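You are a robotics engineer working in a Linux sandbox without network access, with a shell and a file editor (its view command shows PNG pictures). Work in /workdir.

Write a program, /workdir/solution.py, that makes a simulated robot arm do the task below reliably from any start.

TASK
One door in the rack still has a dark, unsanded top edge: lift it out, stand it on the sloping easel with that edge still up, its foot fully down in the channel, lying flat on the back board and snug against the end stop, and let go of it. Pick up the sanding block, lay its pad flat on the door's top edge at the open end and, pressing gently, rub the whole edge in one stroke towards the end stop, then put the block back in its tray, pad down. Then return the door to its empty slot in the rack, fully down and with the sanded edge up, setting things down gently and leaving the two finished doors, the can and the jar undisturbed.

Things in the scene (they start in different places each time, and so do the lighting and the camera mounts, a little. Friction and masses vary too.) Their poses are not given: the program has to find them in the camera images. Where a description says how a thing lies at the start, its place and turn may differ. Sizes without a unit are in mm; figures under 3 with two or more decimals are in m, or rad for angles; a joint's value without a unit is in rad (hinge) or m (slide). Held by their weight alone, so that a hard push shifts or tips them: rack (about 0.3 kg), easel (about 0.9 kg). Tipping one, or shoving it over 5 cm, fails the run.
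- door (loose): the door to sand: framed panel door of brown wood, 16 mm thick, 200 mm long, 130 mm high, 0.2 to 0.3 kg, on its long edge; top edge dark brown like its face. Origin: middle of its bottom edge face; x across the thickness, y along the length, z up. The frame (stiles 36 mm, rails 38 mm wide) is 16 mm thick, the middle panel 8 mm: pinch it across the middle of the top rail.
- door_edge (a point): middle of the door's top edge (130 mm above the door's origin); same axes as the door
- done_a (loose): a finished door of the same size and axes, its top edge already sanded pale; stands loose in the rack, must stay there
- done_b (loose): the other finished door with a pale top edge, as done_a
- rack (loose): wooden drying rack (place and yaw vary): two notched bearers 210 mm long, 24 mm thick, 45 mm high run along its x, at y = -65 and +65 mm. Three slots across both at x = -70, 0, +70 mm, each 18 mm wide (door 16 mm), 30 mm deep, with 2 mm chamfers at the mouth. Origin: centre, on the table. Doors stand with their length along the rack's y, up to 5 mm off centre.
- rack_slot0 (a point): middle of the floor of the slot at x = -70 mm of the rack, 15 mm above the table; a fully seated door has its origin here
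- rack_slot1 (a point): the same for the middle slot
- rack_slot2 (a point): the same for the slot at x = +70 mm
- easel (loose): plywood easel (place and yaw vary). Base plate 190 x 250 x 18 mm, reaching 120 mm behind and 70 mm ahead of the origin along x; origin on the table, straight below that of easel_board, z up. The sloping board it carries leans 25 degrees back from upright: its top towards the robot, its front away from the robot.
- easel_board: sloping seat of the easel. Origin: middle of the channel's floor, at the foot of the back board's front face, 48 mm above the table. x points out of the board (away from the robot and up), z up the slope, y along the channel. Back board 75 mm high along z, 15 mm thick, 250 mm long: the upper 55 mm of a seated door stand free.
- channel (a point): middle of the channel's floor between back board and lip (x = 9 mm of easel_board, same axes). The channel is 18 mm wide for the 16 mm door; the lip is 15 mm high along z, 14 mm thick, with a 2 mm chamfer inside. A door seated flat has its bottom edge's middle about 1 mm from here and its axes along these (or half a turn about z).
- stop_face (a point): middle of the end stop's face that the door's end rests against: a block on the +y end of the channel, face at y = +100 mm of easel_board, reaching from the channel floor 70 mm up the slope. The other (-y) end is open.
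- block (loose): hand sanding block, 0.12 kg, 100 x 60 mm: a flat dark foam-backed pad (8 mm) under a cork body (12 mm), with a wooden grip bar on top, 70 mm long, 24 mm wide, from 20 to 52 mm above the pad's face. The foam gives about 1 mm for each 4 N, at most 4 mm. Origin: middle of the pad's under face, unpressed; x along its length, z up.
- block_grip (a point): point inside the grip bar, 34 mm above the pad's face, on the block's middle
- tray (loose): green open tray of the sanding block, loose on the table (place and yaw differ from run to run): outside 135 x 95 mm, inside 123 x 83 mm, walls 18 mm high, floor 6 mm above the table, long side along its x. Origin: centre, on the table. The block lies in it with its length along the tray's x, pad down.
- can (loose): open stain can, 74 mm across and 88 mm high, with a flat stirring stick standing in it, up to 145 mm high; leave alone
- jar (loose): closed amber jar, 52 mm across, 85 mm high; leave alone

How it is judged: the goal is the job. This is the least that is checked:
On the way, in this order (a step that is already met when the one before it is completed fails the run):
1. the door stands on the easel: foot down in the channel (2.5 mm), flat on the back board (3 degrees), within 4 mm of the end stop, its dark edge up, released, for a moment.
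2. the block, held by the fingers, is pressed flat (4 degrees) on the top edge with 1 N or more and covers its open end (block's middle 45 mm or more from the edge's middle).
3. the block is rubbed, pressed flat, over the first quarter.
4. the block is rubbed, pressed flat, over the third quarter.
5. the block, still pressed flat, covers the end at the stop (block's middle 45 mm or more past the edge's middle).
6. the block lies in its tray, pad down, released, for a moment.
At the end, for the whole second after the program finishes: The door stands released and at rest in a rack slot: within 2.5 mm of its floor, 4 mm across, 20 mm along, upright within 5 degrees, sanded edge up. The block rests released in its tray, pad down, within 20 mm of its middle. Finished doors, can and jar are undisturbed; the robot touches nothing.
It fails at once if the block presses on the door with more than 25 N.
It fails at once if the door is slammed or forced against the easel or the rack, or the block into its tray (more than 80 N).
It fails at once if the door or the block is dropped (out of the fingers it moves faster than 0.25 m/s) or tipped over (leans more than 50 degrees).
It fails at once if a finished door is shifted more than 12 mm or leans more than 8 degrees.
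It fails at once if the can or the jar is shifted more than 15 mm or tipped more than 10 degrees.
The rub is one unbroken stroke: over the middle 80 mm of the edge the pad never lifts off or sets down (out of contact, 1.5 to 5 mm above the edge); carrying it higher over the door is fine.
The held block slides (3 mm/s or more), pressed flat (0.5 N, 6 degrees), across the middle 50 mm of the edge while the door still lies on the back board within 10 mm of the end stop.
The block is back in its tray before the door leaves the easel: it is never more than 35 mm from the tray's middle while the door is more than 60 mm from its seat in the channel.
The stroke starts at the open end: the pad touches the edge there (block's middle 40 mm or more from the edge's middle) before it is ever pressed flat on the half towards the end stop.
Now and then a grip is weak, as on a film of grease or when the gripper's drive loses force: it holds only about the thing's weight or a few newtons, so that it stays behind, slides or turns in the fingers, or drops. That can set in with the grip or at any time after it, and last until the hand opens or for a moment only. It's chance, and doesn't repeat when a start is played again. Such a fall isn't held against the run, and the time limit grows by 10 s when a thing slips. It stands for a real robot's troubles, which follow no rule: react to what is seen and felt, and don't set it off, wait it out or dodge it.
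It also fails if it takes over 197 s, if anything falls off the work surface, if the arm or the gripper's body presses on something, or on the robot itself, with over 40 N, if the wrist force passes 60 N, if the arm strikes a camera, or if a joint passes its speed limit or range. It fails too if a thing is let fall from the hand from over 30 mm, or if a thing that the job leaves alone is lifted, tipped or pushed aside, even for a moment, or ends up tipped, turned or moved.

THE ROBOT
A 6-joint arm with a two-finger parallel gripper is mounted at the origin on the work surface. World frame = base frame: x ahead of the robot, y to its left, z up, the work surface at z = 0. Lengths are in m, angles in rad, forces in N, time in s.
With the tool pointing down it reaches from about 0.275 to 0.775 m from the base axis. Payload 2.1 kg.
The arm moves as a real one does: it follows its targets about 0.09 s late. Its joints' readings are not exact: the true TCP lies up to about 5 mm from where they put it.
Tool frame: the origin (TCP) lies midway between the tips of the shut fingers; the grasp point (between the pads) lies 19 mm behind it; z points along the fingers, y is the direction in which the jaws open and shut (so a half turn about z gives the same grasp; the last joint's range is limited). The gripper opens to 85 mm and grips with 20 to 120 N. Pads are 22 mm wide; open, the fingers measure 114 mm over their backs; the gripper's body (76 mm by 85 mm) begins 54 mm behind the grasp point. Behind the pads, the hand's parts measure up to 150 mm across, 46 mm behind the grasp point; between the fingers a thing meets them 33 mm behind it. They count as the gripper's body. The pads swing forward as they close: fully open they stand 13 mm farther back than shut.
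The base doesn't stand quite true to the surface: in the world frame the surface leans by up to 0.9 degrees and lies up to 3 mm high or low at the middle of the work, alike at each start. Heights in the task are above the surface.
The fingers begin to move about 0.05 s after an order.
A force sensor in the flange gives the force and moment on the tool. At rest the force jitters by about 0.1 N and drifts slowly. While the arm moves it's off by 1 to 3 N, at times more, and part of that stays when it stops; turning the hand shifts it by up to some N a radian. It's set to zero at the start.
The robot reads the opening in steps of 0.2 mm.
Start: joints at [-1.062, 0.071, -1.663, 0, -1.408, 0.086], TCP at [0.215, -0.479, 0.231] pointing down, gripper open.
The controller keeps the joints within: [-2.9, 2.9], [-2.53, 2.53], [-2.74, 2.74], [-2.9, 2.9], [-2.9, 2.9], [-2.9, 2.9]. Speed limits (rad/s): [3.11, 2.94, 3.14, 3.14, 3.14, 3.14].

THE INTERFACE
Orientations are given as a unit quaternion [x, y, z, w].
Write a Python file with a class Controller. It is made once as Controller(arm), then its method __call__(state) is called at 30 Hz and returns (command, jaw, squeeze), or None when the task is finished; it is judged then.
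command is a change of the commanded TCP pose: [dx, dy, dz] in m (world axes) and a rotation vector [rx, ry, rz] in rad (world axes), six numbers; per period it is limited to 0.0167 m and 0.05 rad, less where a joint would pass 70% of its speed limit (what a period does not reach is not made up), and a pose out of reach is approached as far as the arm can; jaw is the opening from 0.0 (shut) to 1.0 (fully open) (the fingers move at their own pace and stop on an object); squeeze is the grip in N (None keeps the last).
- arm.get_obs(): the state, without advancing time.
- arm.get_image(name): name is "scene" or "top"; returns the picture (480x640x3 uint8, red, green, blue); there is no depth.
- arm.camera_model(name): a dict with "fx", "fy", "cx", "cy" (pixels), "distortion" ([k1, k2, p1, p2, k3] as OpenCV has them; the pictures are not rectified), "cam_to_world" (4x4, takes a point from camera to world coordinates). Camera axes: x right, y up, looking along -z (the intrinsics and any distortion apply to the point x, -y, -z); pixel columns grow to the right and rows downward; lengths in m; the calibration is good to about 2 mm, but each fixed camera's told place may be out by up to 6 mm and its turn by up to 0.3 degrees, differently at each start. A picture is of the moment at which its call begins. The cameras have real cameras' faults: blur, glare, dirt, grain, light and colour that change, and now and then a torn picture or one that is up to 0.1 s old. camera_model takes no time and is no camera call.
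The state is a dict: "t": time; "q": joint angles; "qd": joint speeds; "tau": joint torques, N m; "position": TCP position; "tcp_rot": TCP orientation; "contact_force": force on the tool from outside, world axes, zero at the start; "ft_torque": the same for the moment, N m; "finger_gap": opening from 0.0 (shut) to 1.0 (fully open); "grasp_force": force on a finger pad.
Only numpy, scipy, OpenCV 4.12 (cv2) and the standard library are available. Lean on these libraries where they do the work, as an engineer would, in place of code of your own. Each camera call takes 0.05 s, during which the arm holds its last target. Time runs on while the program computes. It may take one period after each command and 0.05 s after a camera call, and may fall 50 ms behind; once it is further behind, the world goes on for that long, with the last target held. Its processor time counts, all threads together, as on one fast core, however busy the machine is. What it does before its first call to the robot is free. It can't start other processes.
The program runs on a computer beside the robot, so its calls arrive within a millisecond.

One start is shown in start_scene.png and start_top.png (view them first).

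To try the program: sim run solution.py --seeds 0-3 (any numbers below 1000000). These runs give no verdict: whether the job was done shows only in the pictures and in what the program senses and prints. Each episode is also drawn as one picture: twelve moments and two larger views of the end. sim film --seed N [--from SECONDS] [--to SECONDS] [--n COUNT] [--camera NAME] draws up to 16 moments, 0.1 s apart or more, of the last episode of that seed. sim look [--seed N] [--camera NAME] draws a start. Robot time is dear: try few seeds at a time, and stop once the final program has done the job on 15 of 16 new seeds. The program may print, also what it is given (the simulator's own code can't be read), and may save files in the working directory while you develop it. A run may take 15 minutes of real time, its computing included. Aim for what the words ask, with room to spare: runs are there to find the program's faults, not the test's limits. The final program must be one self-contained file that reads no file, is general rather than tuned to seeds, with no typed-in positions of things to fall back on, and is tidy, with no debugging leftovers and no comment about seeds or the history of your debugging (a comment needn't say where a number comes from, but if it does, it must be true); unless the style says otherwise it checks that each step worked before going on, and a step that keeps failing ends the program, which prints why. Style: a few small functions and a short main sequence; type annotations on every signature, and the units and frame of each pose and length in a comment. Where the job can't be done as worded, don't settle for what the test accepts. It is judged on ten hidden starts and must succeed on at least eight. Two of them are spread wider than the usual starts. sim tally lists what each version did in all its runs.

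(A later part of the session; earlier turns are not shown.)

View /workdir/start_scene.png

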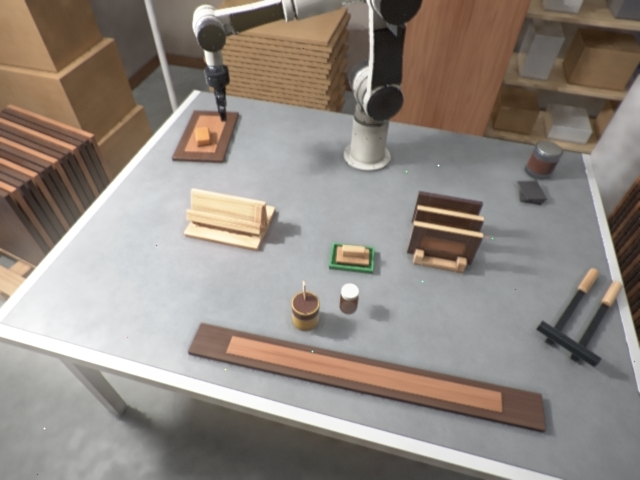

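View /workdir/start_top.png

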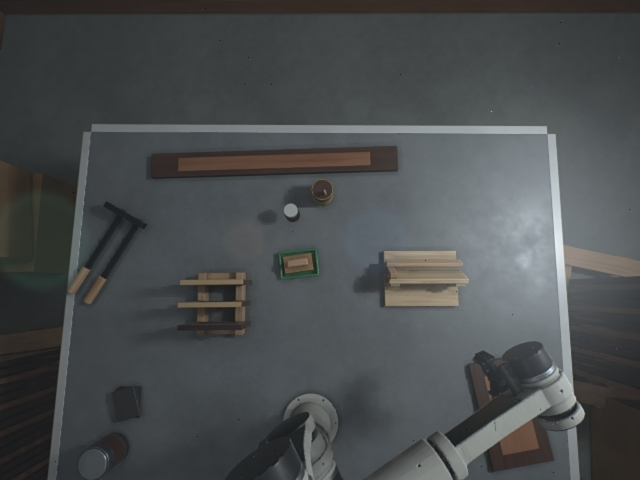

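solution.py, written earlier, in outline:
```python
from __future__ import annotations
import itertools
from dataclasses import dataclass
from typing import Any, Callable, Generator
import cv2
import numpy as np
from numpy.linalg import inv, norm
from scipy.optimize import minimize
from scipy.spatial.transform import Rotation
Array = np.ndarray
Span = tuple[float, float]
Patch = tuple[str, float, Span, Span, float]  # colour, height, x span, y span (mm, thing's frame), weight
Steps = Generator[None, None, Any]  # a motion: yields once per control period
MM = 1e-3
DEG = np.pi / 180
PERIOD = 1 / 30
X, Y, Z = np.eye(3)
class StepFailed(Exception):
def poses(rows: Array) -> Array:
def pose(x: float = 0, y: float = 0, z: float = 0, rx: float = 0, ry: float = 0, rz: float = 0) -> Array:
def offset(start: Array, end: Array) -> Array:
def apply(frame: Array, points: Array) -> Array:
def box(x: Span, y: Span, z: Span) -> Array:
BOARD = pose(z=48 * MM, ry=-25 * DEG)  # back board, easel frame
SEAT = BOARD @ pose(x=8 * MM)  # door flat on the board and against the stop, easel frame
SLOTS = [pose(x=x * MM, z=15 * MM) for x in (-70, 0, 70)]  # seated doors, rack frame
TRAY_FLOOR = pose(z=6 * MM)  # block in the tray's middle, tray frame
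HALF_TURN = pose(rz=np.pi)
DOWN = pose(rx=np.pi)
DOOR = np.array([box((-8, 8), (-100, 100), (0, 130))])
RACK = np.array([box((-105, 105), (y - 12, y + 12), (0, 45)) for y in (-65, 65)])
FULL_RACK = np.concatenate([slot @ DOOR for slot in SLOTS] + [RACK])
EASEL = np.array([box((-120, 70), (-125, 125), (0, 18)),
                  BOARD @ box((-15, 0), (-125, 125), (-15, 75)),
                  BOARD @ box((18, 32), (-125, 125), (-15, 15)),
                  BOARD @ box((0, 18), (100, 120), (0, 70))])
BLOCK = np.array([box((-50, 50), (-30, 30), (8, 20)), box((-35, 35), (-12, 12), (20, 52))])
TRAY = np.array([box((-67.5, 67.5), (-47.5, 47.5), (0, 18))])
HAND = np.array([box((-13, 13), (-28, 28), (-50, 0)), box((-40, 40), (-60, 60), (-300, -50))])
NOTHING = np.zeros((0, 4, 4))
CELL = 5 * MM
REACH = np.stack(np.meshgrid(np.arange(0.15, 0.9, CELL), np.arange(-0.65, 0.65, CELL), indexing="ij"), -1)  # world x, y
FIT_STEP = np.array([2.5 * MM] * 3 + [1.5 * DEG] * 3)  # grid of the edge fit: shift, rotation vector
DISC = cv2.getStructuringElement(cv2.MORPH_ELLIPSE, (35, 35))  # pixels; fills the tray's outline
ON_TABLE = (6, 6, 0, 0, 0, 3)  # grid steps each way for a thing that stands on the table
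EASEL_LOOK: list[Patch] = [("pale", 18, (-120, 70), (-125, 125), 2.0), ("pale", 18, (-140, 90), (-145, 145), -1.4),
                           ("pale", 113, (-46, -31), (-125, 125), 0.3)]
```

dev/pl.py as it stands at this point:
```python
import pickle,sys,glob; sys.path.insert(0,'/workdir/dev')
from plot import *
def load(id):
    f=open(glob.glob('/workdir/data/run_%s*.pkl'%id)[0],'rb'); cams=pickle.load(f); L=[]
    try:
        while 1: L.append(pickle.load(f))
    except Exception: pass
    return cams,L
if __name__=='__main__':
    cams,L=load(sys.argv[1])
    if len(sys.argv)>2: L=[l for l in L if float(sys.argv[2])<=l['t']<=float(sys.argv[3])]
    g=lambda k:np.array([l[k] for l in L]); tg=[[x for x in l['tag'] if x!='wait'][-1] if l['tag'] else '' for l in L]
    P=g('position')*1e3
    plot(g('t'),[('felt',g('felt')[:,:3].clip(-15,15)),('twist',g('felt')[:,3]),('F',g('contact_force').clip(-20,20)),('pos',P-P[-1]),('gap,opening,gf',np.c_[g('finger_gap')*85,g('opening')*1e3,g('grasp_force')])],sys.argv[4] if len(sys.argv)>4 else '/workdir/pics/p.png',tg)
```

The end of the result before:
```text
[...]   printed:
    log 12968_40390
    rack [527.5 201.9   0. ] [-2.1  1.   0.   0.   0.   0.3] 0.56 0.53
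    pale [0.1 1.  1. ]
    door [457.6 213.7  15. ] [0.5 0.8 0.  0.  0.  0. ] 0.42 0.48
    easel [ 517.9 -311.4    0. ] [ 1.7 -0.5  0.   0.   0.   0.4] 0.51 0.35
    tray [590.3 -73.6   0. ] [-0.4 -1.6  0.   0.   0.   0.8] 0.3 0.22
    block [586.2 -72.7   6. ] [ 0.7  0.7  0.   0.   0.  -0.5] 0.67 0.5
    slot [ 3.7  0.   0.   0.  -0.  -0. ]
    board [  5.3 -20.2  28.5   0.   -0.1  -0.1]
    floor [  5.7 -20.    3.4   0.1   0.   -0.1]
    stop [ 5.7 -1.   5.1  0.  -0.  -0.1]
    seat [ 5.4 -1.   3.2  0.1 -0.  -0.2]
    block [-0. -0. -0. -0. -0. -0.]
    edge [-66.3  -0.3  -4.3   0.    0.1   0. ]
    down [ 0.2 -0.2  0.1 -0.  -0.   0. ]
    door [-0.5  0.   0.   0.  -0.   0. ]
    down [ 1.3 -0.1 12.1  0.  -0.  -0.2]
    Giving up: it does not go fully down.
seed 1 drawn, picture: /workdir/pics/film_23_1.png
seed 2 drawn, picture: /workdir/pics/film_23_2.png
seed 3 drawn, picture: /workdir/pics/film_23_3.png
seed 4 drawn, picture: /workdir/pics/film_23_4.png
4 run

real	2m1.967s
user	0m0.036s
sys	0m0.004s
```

```bash
cd /workdir; python3 dev/pl.py 12967 8 16 pics/p.png; python3 dev/pl.py 12968 74 95 pics/p2.png; cat > dev/ims.py <<'E'
import sys; sys.path.insert(0,'/workdir/dev'); sys.path.insert(0,'/workdir')
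from pl import *
rows=[]
for id in sys.argv[1:]:
    cams,L=load(id); r=[]
    for l in L[1:]:
        if l['ims'] and l['ims'][-1][1]=='scene':
            m=cams['scene']; p=(np.linalg.inv(m['cam_to_world'])@np.r_[l['position']-[0,0,.04],1])[:3]*[1,-1,-1]
            u,v=int(m['cx']+m['fx']*p[0]/p[2]),int(m['cy']+m['fy']*p[1]/p[2])
            im=np.median([i[2] for i in l['ims'][-3:]],0).astype(np.uint8)[v-55:v+65,u-55:u+55,::-1]
            im=cv2.resize(im,None,fx=4,fy=4,interpolation=cv2.INTER_CUBIC); cv2.putText(im,'%.1f'%l['t'],(5,20),0,.7,(0,255,255),2); r.append(im)
    while len(r)%4: r.append(r[0]*0)
    rows+=[np.hstack(r[i:i+4]) for i in range(0,len(r),4)]
cv2.imwrite('/workdir/pics/i.png',np.vstack(rows))
E
python3 dev/ims.py 12968
```

View /workdir/pics/p.png

View /workdir/pics/p2.png

View /workdir/pics/i.png

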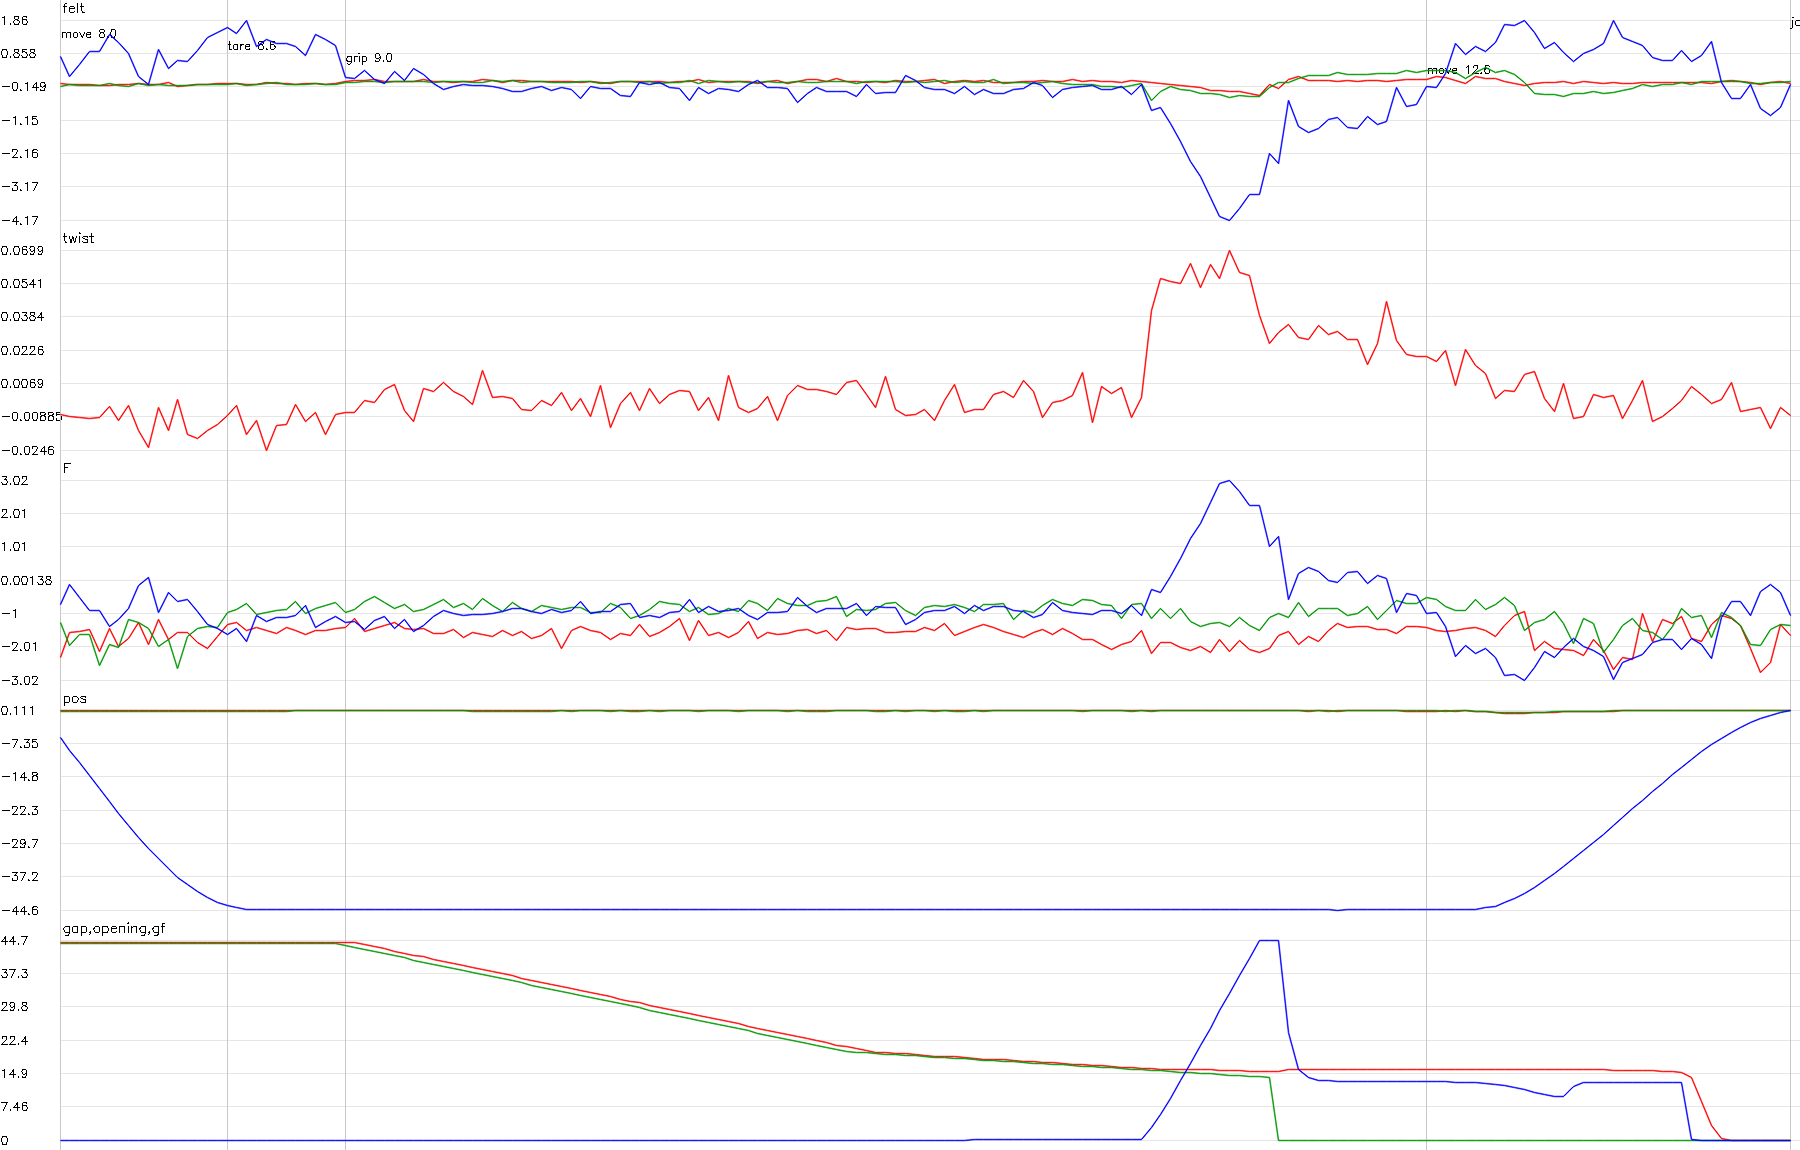

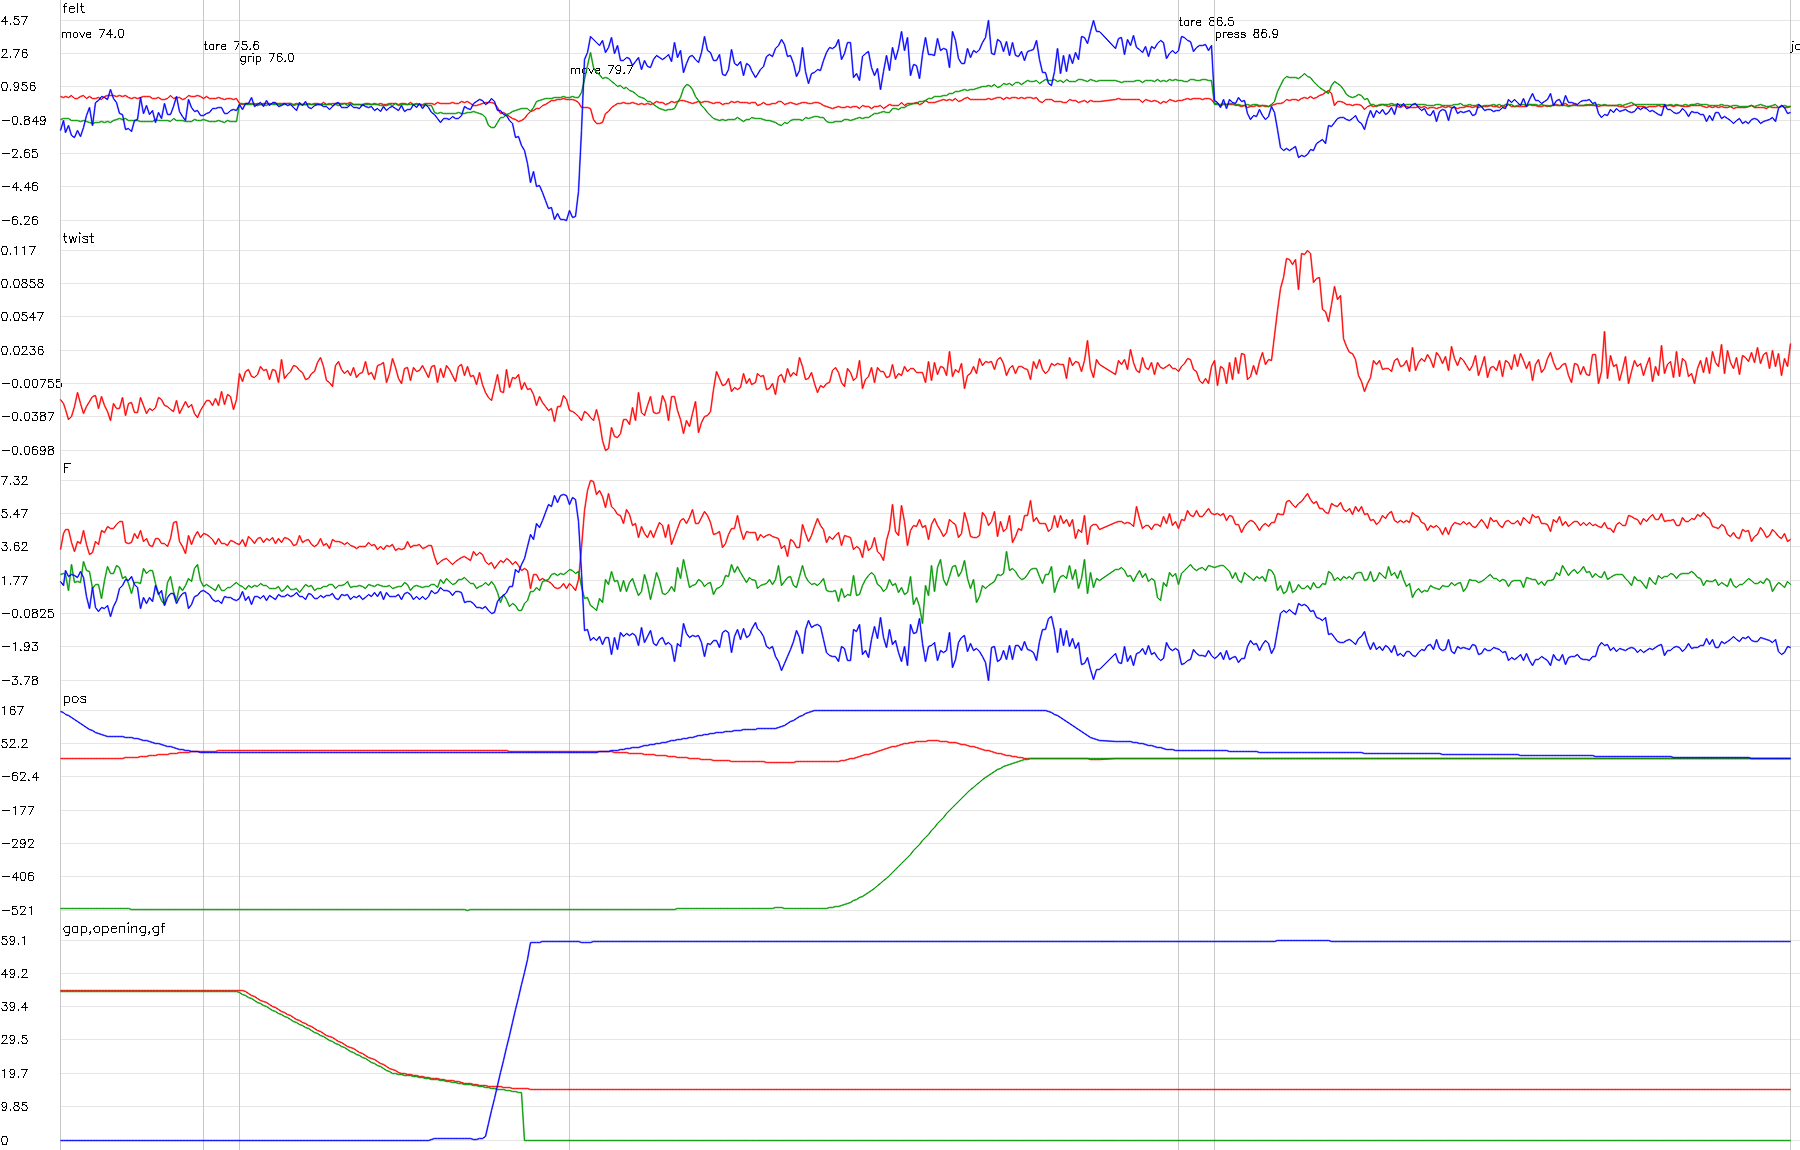

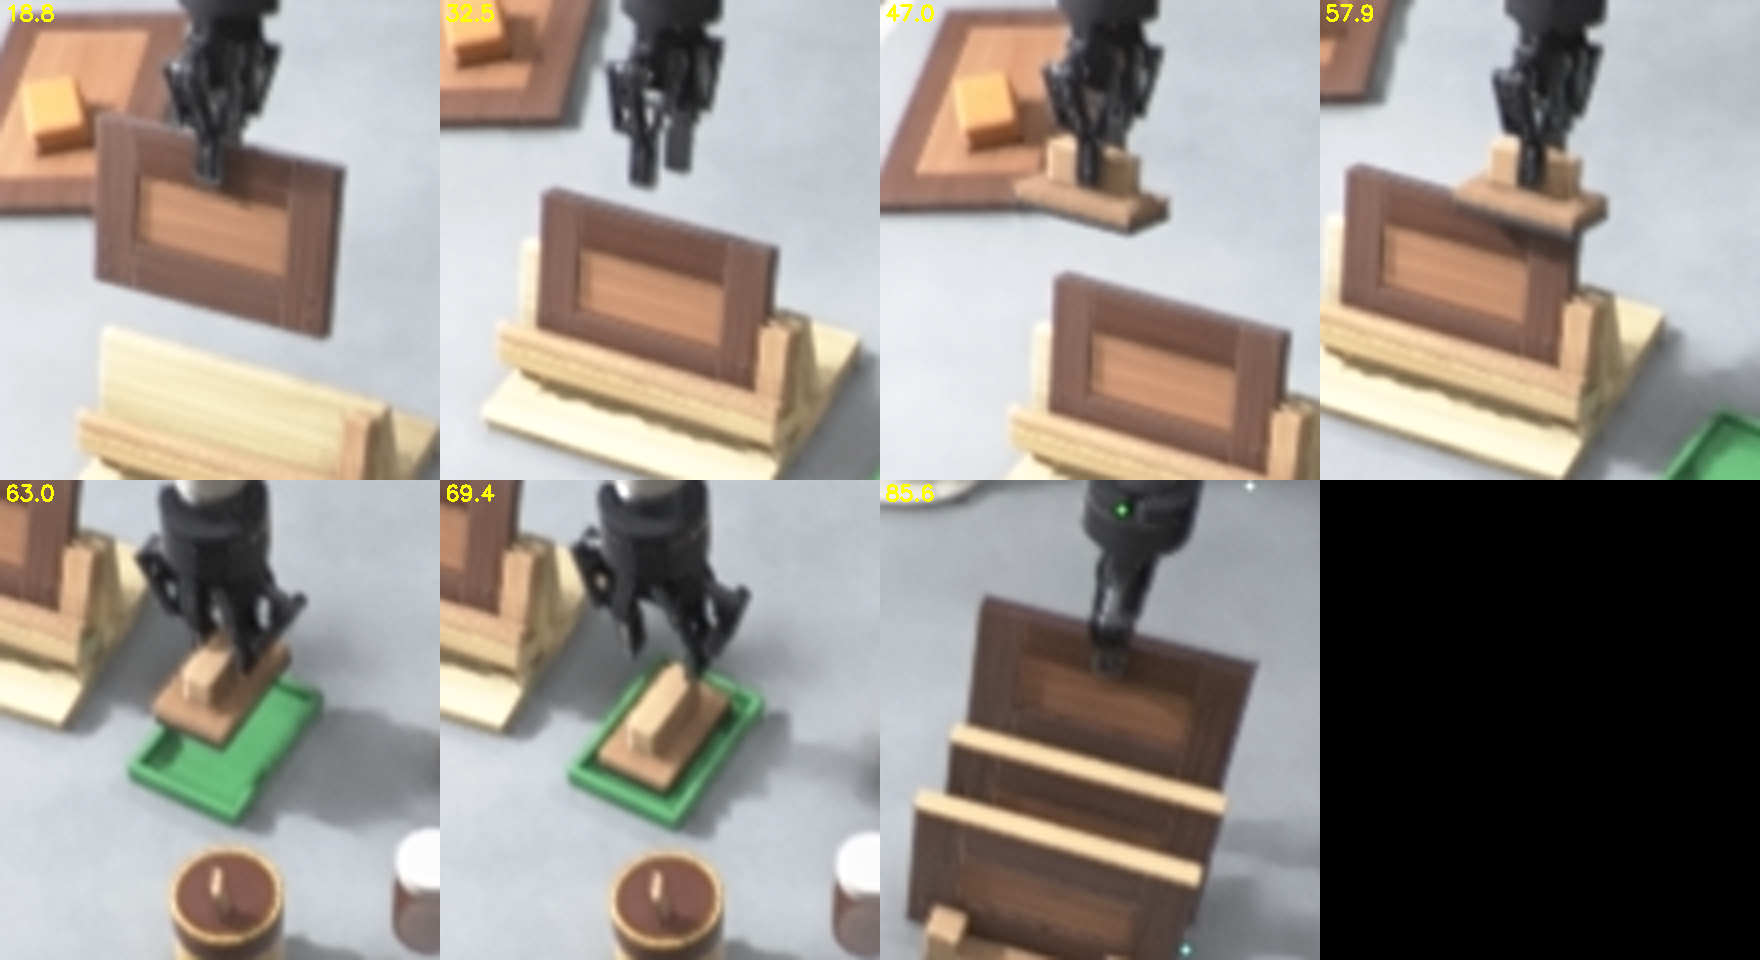

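```bash
cd /workdir; cat > dev/th.py <<'E'
import sys,io,contextlib,time; sys.path.insert(0,'/workdir/dev'); sys.path.insert(0,'/workdir')
from pl import *
from solution import *
np.set_printoptions(precision=1,suppress=True,linewidth=200)
U=np.array([1e3]*3+[57.3]*3)
class A:
    def __init__(s,cams,ims): s.c=cams; s.ims=ims; s.i=0
    def camera_model(s,n): return s.c[n]
    def get_image(s,n): s.i+=1; return [i[2] for i in s.ims if i[1]==n][s.i%3]
D2=np.concatenate([DOOR,[box((-8.2,8.2),(-64,64),(38,92))]])
for id in sys.argv[1:]:
    cams,L=load(id); a=A(cams,L[0]['ims']); w=survey(a); v=View(a,'scene')
    sh=np.mean([fit(v,B,p,ON_TABLE)[0][:3,3]-p[:3,3] for B,p in((FULL_RACK,w.rack),(EASEL,w.easel))],0); print(id,'shift',sh*1e3)
    c=dict(cams['scene']); c['cam_to_world']=pose(*-sh)@c['cam_to_world']
    E=[l for l in L[1:] if l['ims']]; dark=int(round(offset(w.rack,w.slot)[0]/.07))+1
    oth=np.concatenate([w.easel@EASEL,w.rack@np.delete(FULL_RACK,dark,0)])
    for k,l in enumerate(E):
        t=time.process_time();v=View(A({'scene':c},l['ims']),'scene'); t1=time.process_time(); tcp=pose(*l['position'],*Rotation.from_quat(l['tcp_rot']).as_rotvec()); o=np.concatenate([oth,tcp@HAND])
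        if k in(0,6):
            g=tcp@inv(DOOR_GRIP); g=g if g[0,0]>0 else g@HALF_TURN; P=pose(z=.11); r=fit(v,inv(P)@D2,g@P,(0,8,12,10,0,0),o); print('door in hand',offset(g@P,r[0])*U,'%.2f'%r[1],t1-t,time.process_time()-t1)
        if k in(2,3,4):
            g=tcp@inv(BLOCK_GRIP); P=pose(z=.04); r=fit(v,inv(P)@BLOCK,g@P,(12,0,8,0,10,0),o); print('block in hand',offset(g@P,r[0])*U,'%.2f'%r[1])
        if k==1:
            e=fit(v,EASEL,w.easel,ON_TABLE,w.easel@SEAT@DOOR); g=e[0]@SEAT; r=fit(v,D2,g,(0,8,8,4,0,0),np.concatenate([e[0]@EASEL,tcp@HAND])); print('seat',offset(g,r[0])*U,'%.2f'%r[1],'easel moved',offset(w.easel,e[0])*U)
        if k==5:
            g=w.tray@TRAY_FLOOR; r=fit(v,BLOCK,g,(8,8,0,0,0,5),o); print('tray',offset(g,r[0])*U,'%.2f'%r[1])
        if k==7:
            g=w.slot; r=fit(v,D2,g,(0,8,8,4,0,0),o); print('slot',offset(g,r[0])*U,'%.2f'%r[1], 'rack moved',offset(w.rack,fit(v,FULL_RACK,w.rack,ON_TABLE,tcp@HAND)[0])*U)
E
OMP_NUM_THREADS=1 python3 dev/th.py 10540 12970 12971 12968
```

```text
10540 shift [-9. -0.  0.]
door in hand [-0.   4.2 -2.1  0.2  0.  -0. ] 0.46 0.14191370200000009 1.1965916619999994
seat [ 0.   2.3  2.3  1.5 -0.   0. ] 0.45 easel moved [-0.2  0.1  0.   0.   0.  -0.2]
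block in hand [-0.   0.  -8.8 -0.  -1.8 -0. ] 0.41
block in hand [ 0.   0.  -0.4 -0.  -1.5 -0. ] 0.43
block in hand [ -2.3   0.  -10.1  -0.   -4.    0. ] 0.47
tray [ 0.1  2.7  0.   0.   0.  -0.9] 0.45
door in hand [ 0.   6.1 -1.3 -0.3 -0.  -0. ] 0.44 0.08577609499999994 0.21883067299999936
slot [0.  6.2 1.8 0.2 0.  0. ] 0.42 rack moved [-1.2  0.4  0.   0.   0.  -0.5]
12970 shift [ 7.8 -4.2  0. ]
door in hand [ 0.   5.2 -3.2 -0.3  0.   0. ] 0.42 0.08997384500000116 1.0744597209999984
seat [-0.   0.6 -2.2  0.1 -0.   0. ] 0.38 easel moved [-0.6  1.1  0.   0.   0.  -0.2]
block in hand [-11.5  -0.  -10.3   0.   -3.2  -0. ] 0.39
block in hand [-9.5  0.  -3.  -0.  -2.9 -0. ] 0.40
block in hand [-28.    0.  -49.4   0.   26.9  -0. ] 0.49
tray [-0.1  5.7  0.   0.   0.   3.1] 0.55
door in hand [  0.  -10.2  -2.2   0.6  -0.   -0. ] 0.36 0.09306972999999985 1.0313827690000004
slot [ 0.  -0.1  2.   1.   0.  -0. ] 0.37 rack moved [-1.5 -0.4  0.   0.   0.   0.3]
12971 shift [-2.3  3.2  0. ]
door in hand [ 0.   0.5 -8.1  0.6 -0.   0. ] 0.47 0.08848922199999976 0.9593874520000014
seat [ 0.   1.8  0.2  0.4 -0.  -0. ] 0.40 easel moved [-0.1  1.7  0.   0.   0.   0. ]
block in hand [ -4.6   0.  -16.9  -0.    0.1  -0. ] 0.42
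block in hand [-5.9 -0.  -7.6 -0.  -1.4  0. ] 0.45
block in hand [ -4.3  -0.  -17.6  -0.   -2.1  -0. ] 0.56
tray [ 0.9  6.8  0.   0.   0.  -1. ] 0.51
door in hand [ 0.  -1.7 -5.4 -0.1 -0.  -0. ] 0.44 0.08775754500000232 0.2685038079999984
slot [ -0.   -2.1 -19.5  -0.2  -0.    0. ] 0.39 rack moved [ 0.5 -2.   0.   0.   0.  -0.1]
12968 shift [0.  0.3 0. ]
door in hand [ 0.   1.1 -1.2  0.7  0.  -0. ] 0.44 0.09550847199999879 1.0683587249999995
seat [ 0.   2.1  1.5  1.  -0.   0. ] 0.44 easel moved [ 0.  -1.1  0.   0.   0.   0. ]
block in hand [  5.3   0.  -10.3  -0.    4.5   0. ] 0.38
block in hand [ 3.2  0.   5.3 -0.  -0.3  0. ] 0.41
block in hand [ 0.4 -0.  -5.1  0.   0.2  0. ] 0.50
tray [ 0.4 -0.6  0.   0.   0.  -0.7] 0.52
door in hand [ 0.   0.4 -1.3 -0.6  0.   0. ] 0.43 0.09644016900000096 0.6512978720000007
```

```bash
cd /workdir; python3 dev/ims.py 12970 12971
```

View /workdir/pics/i.png

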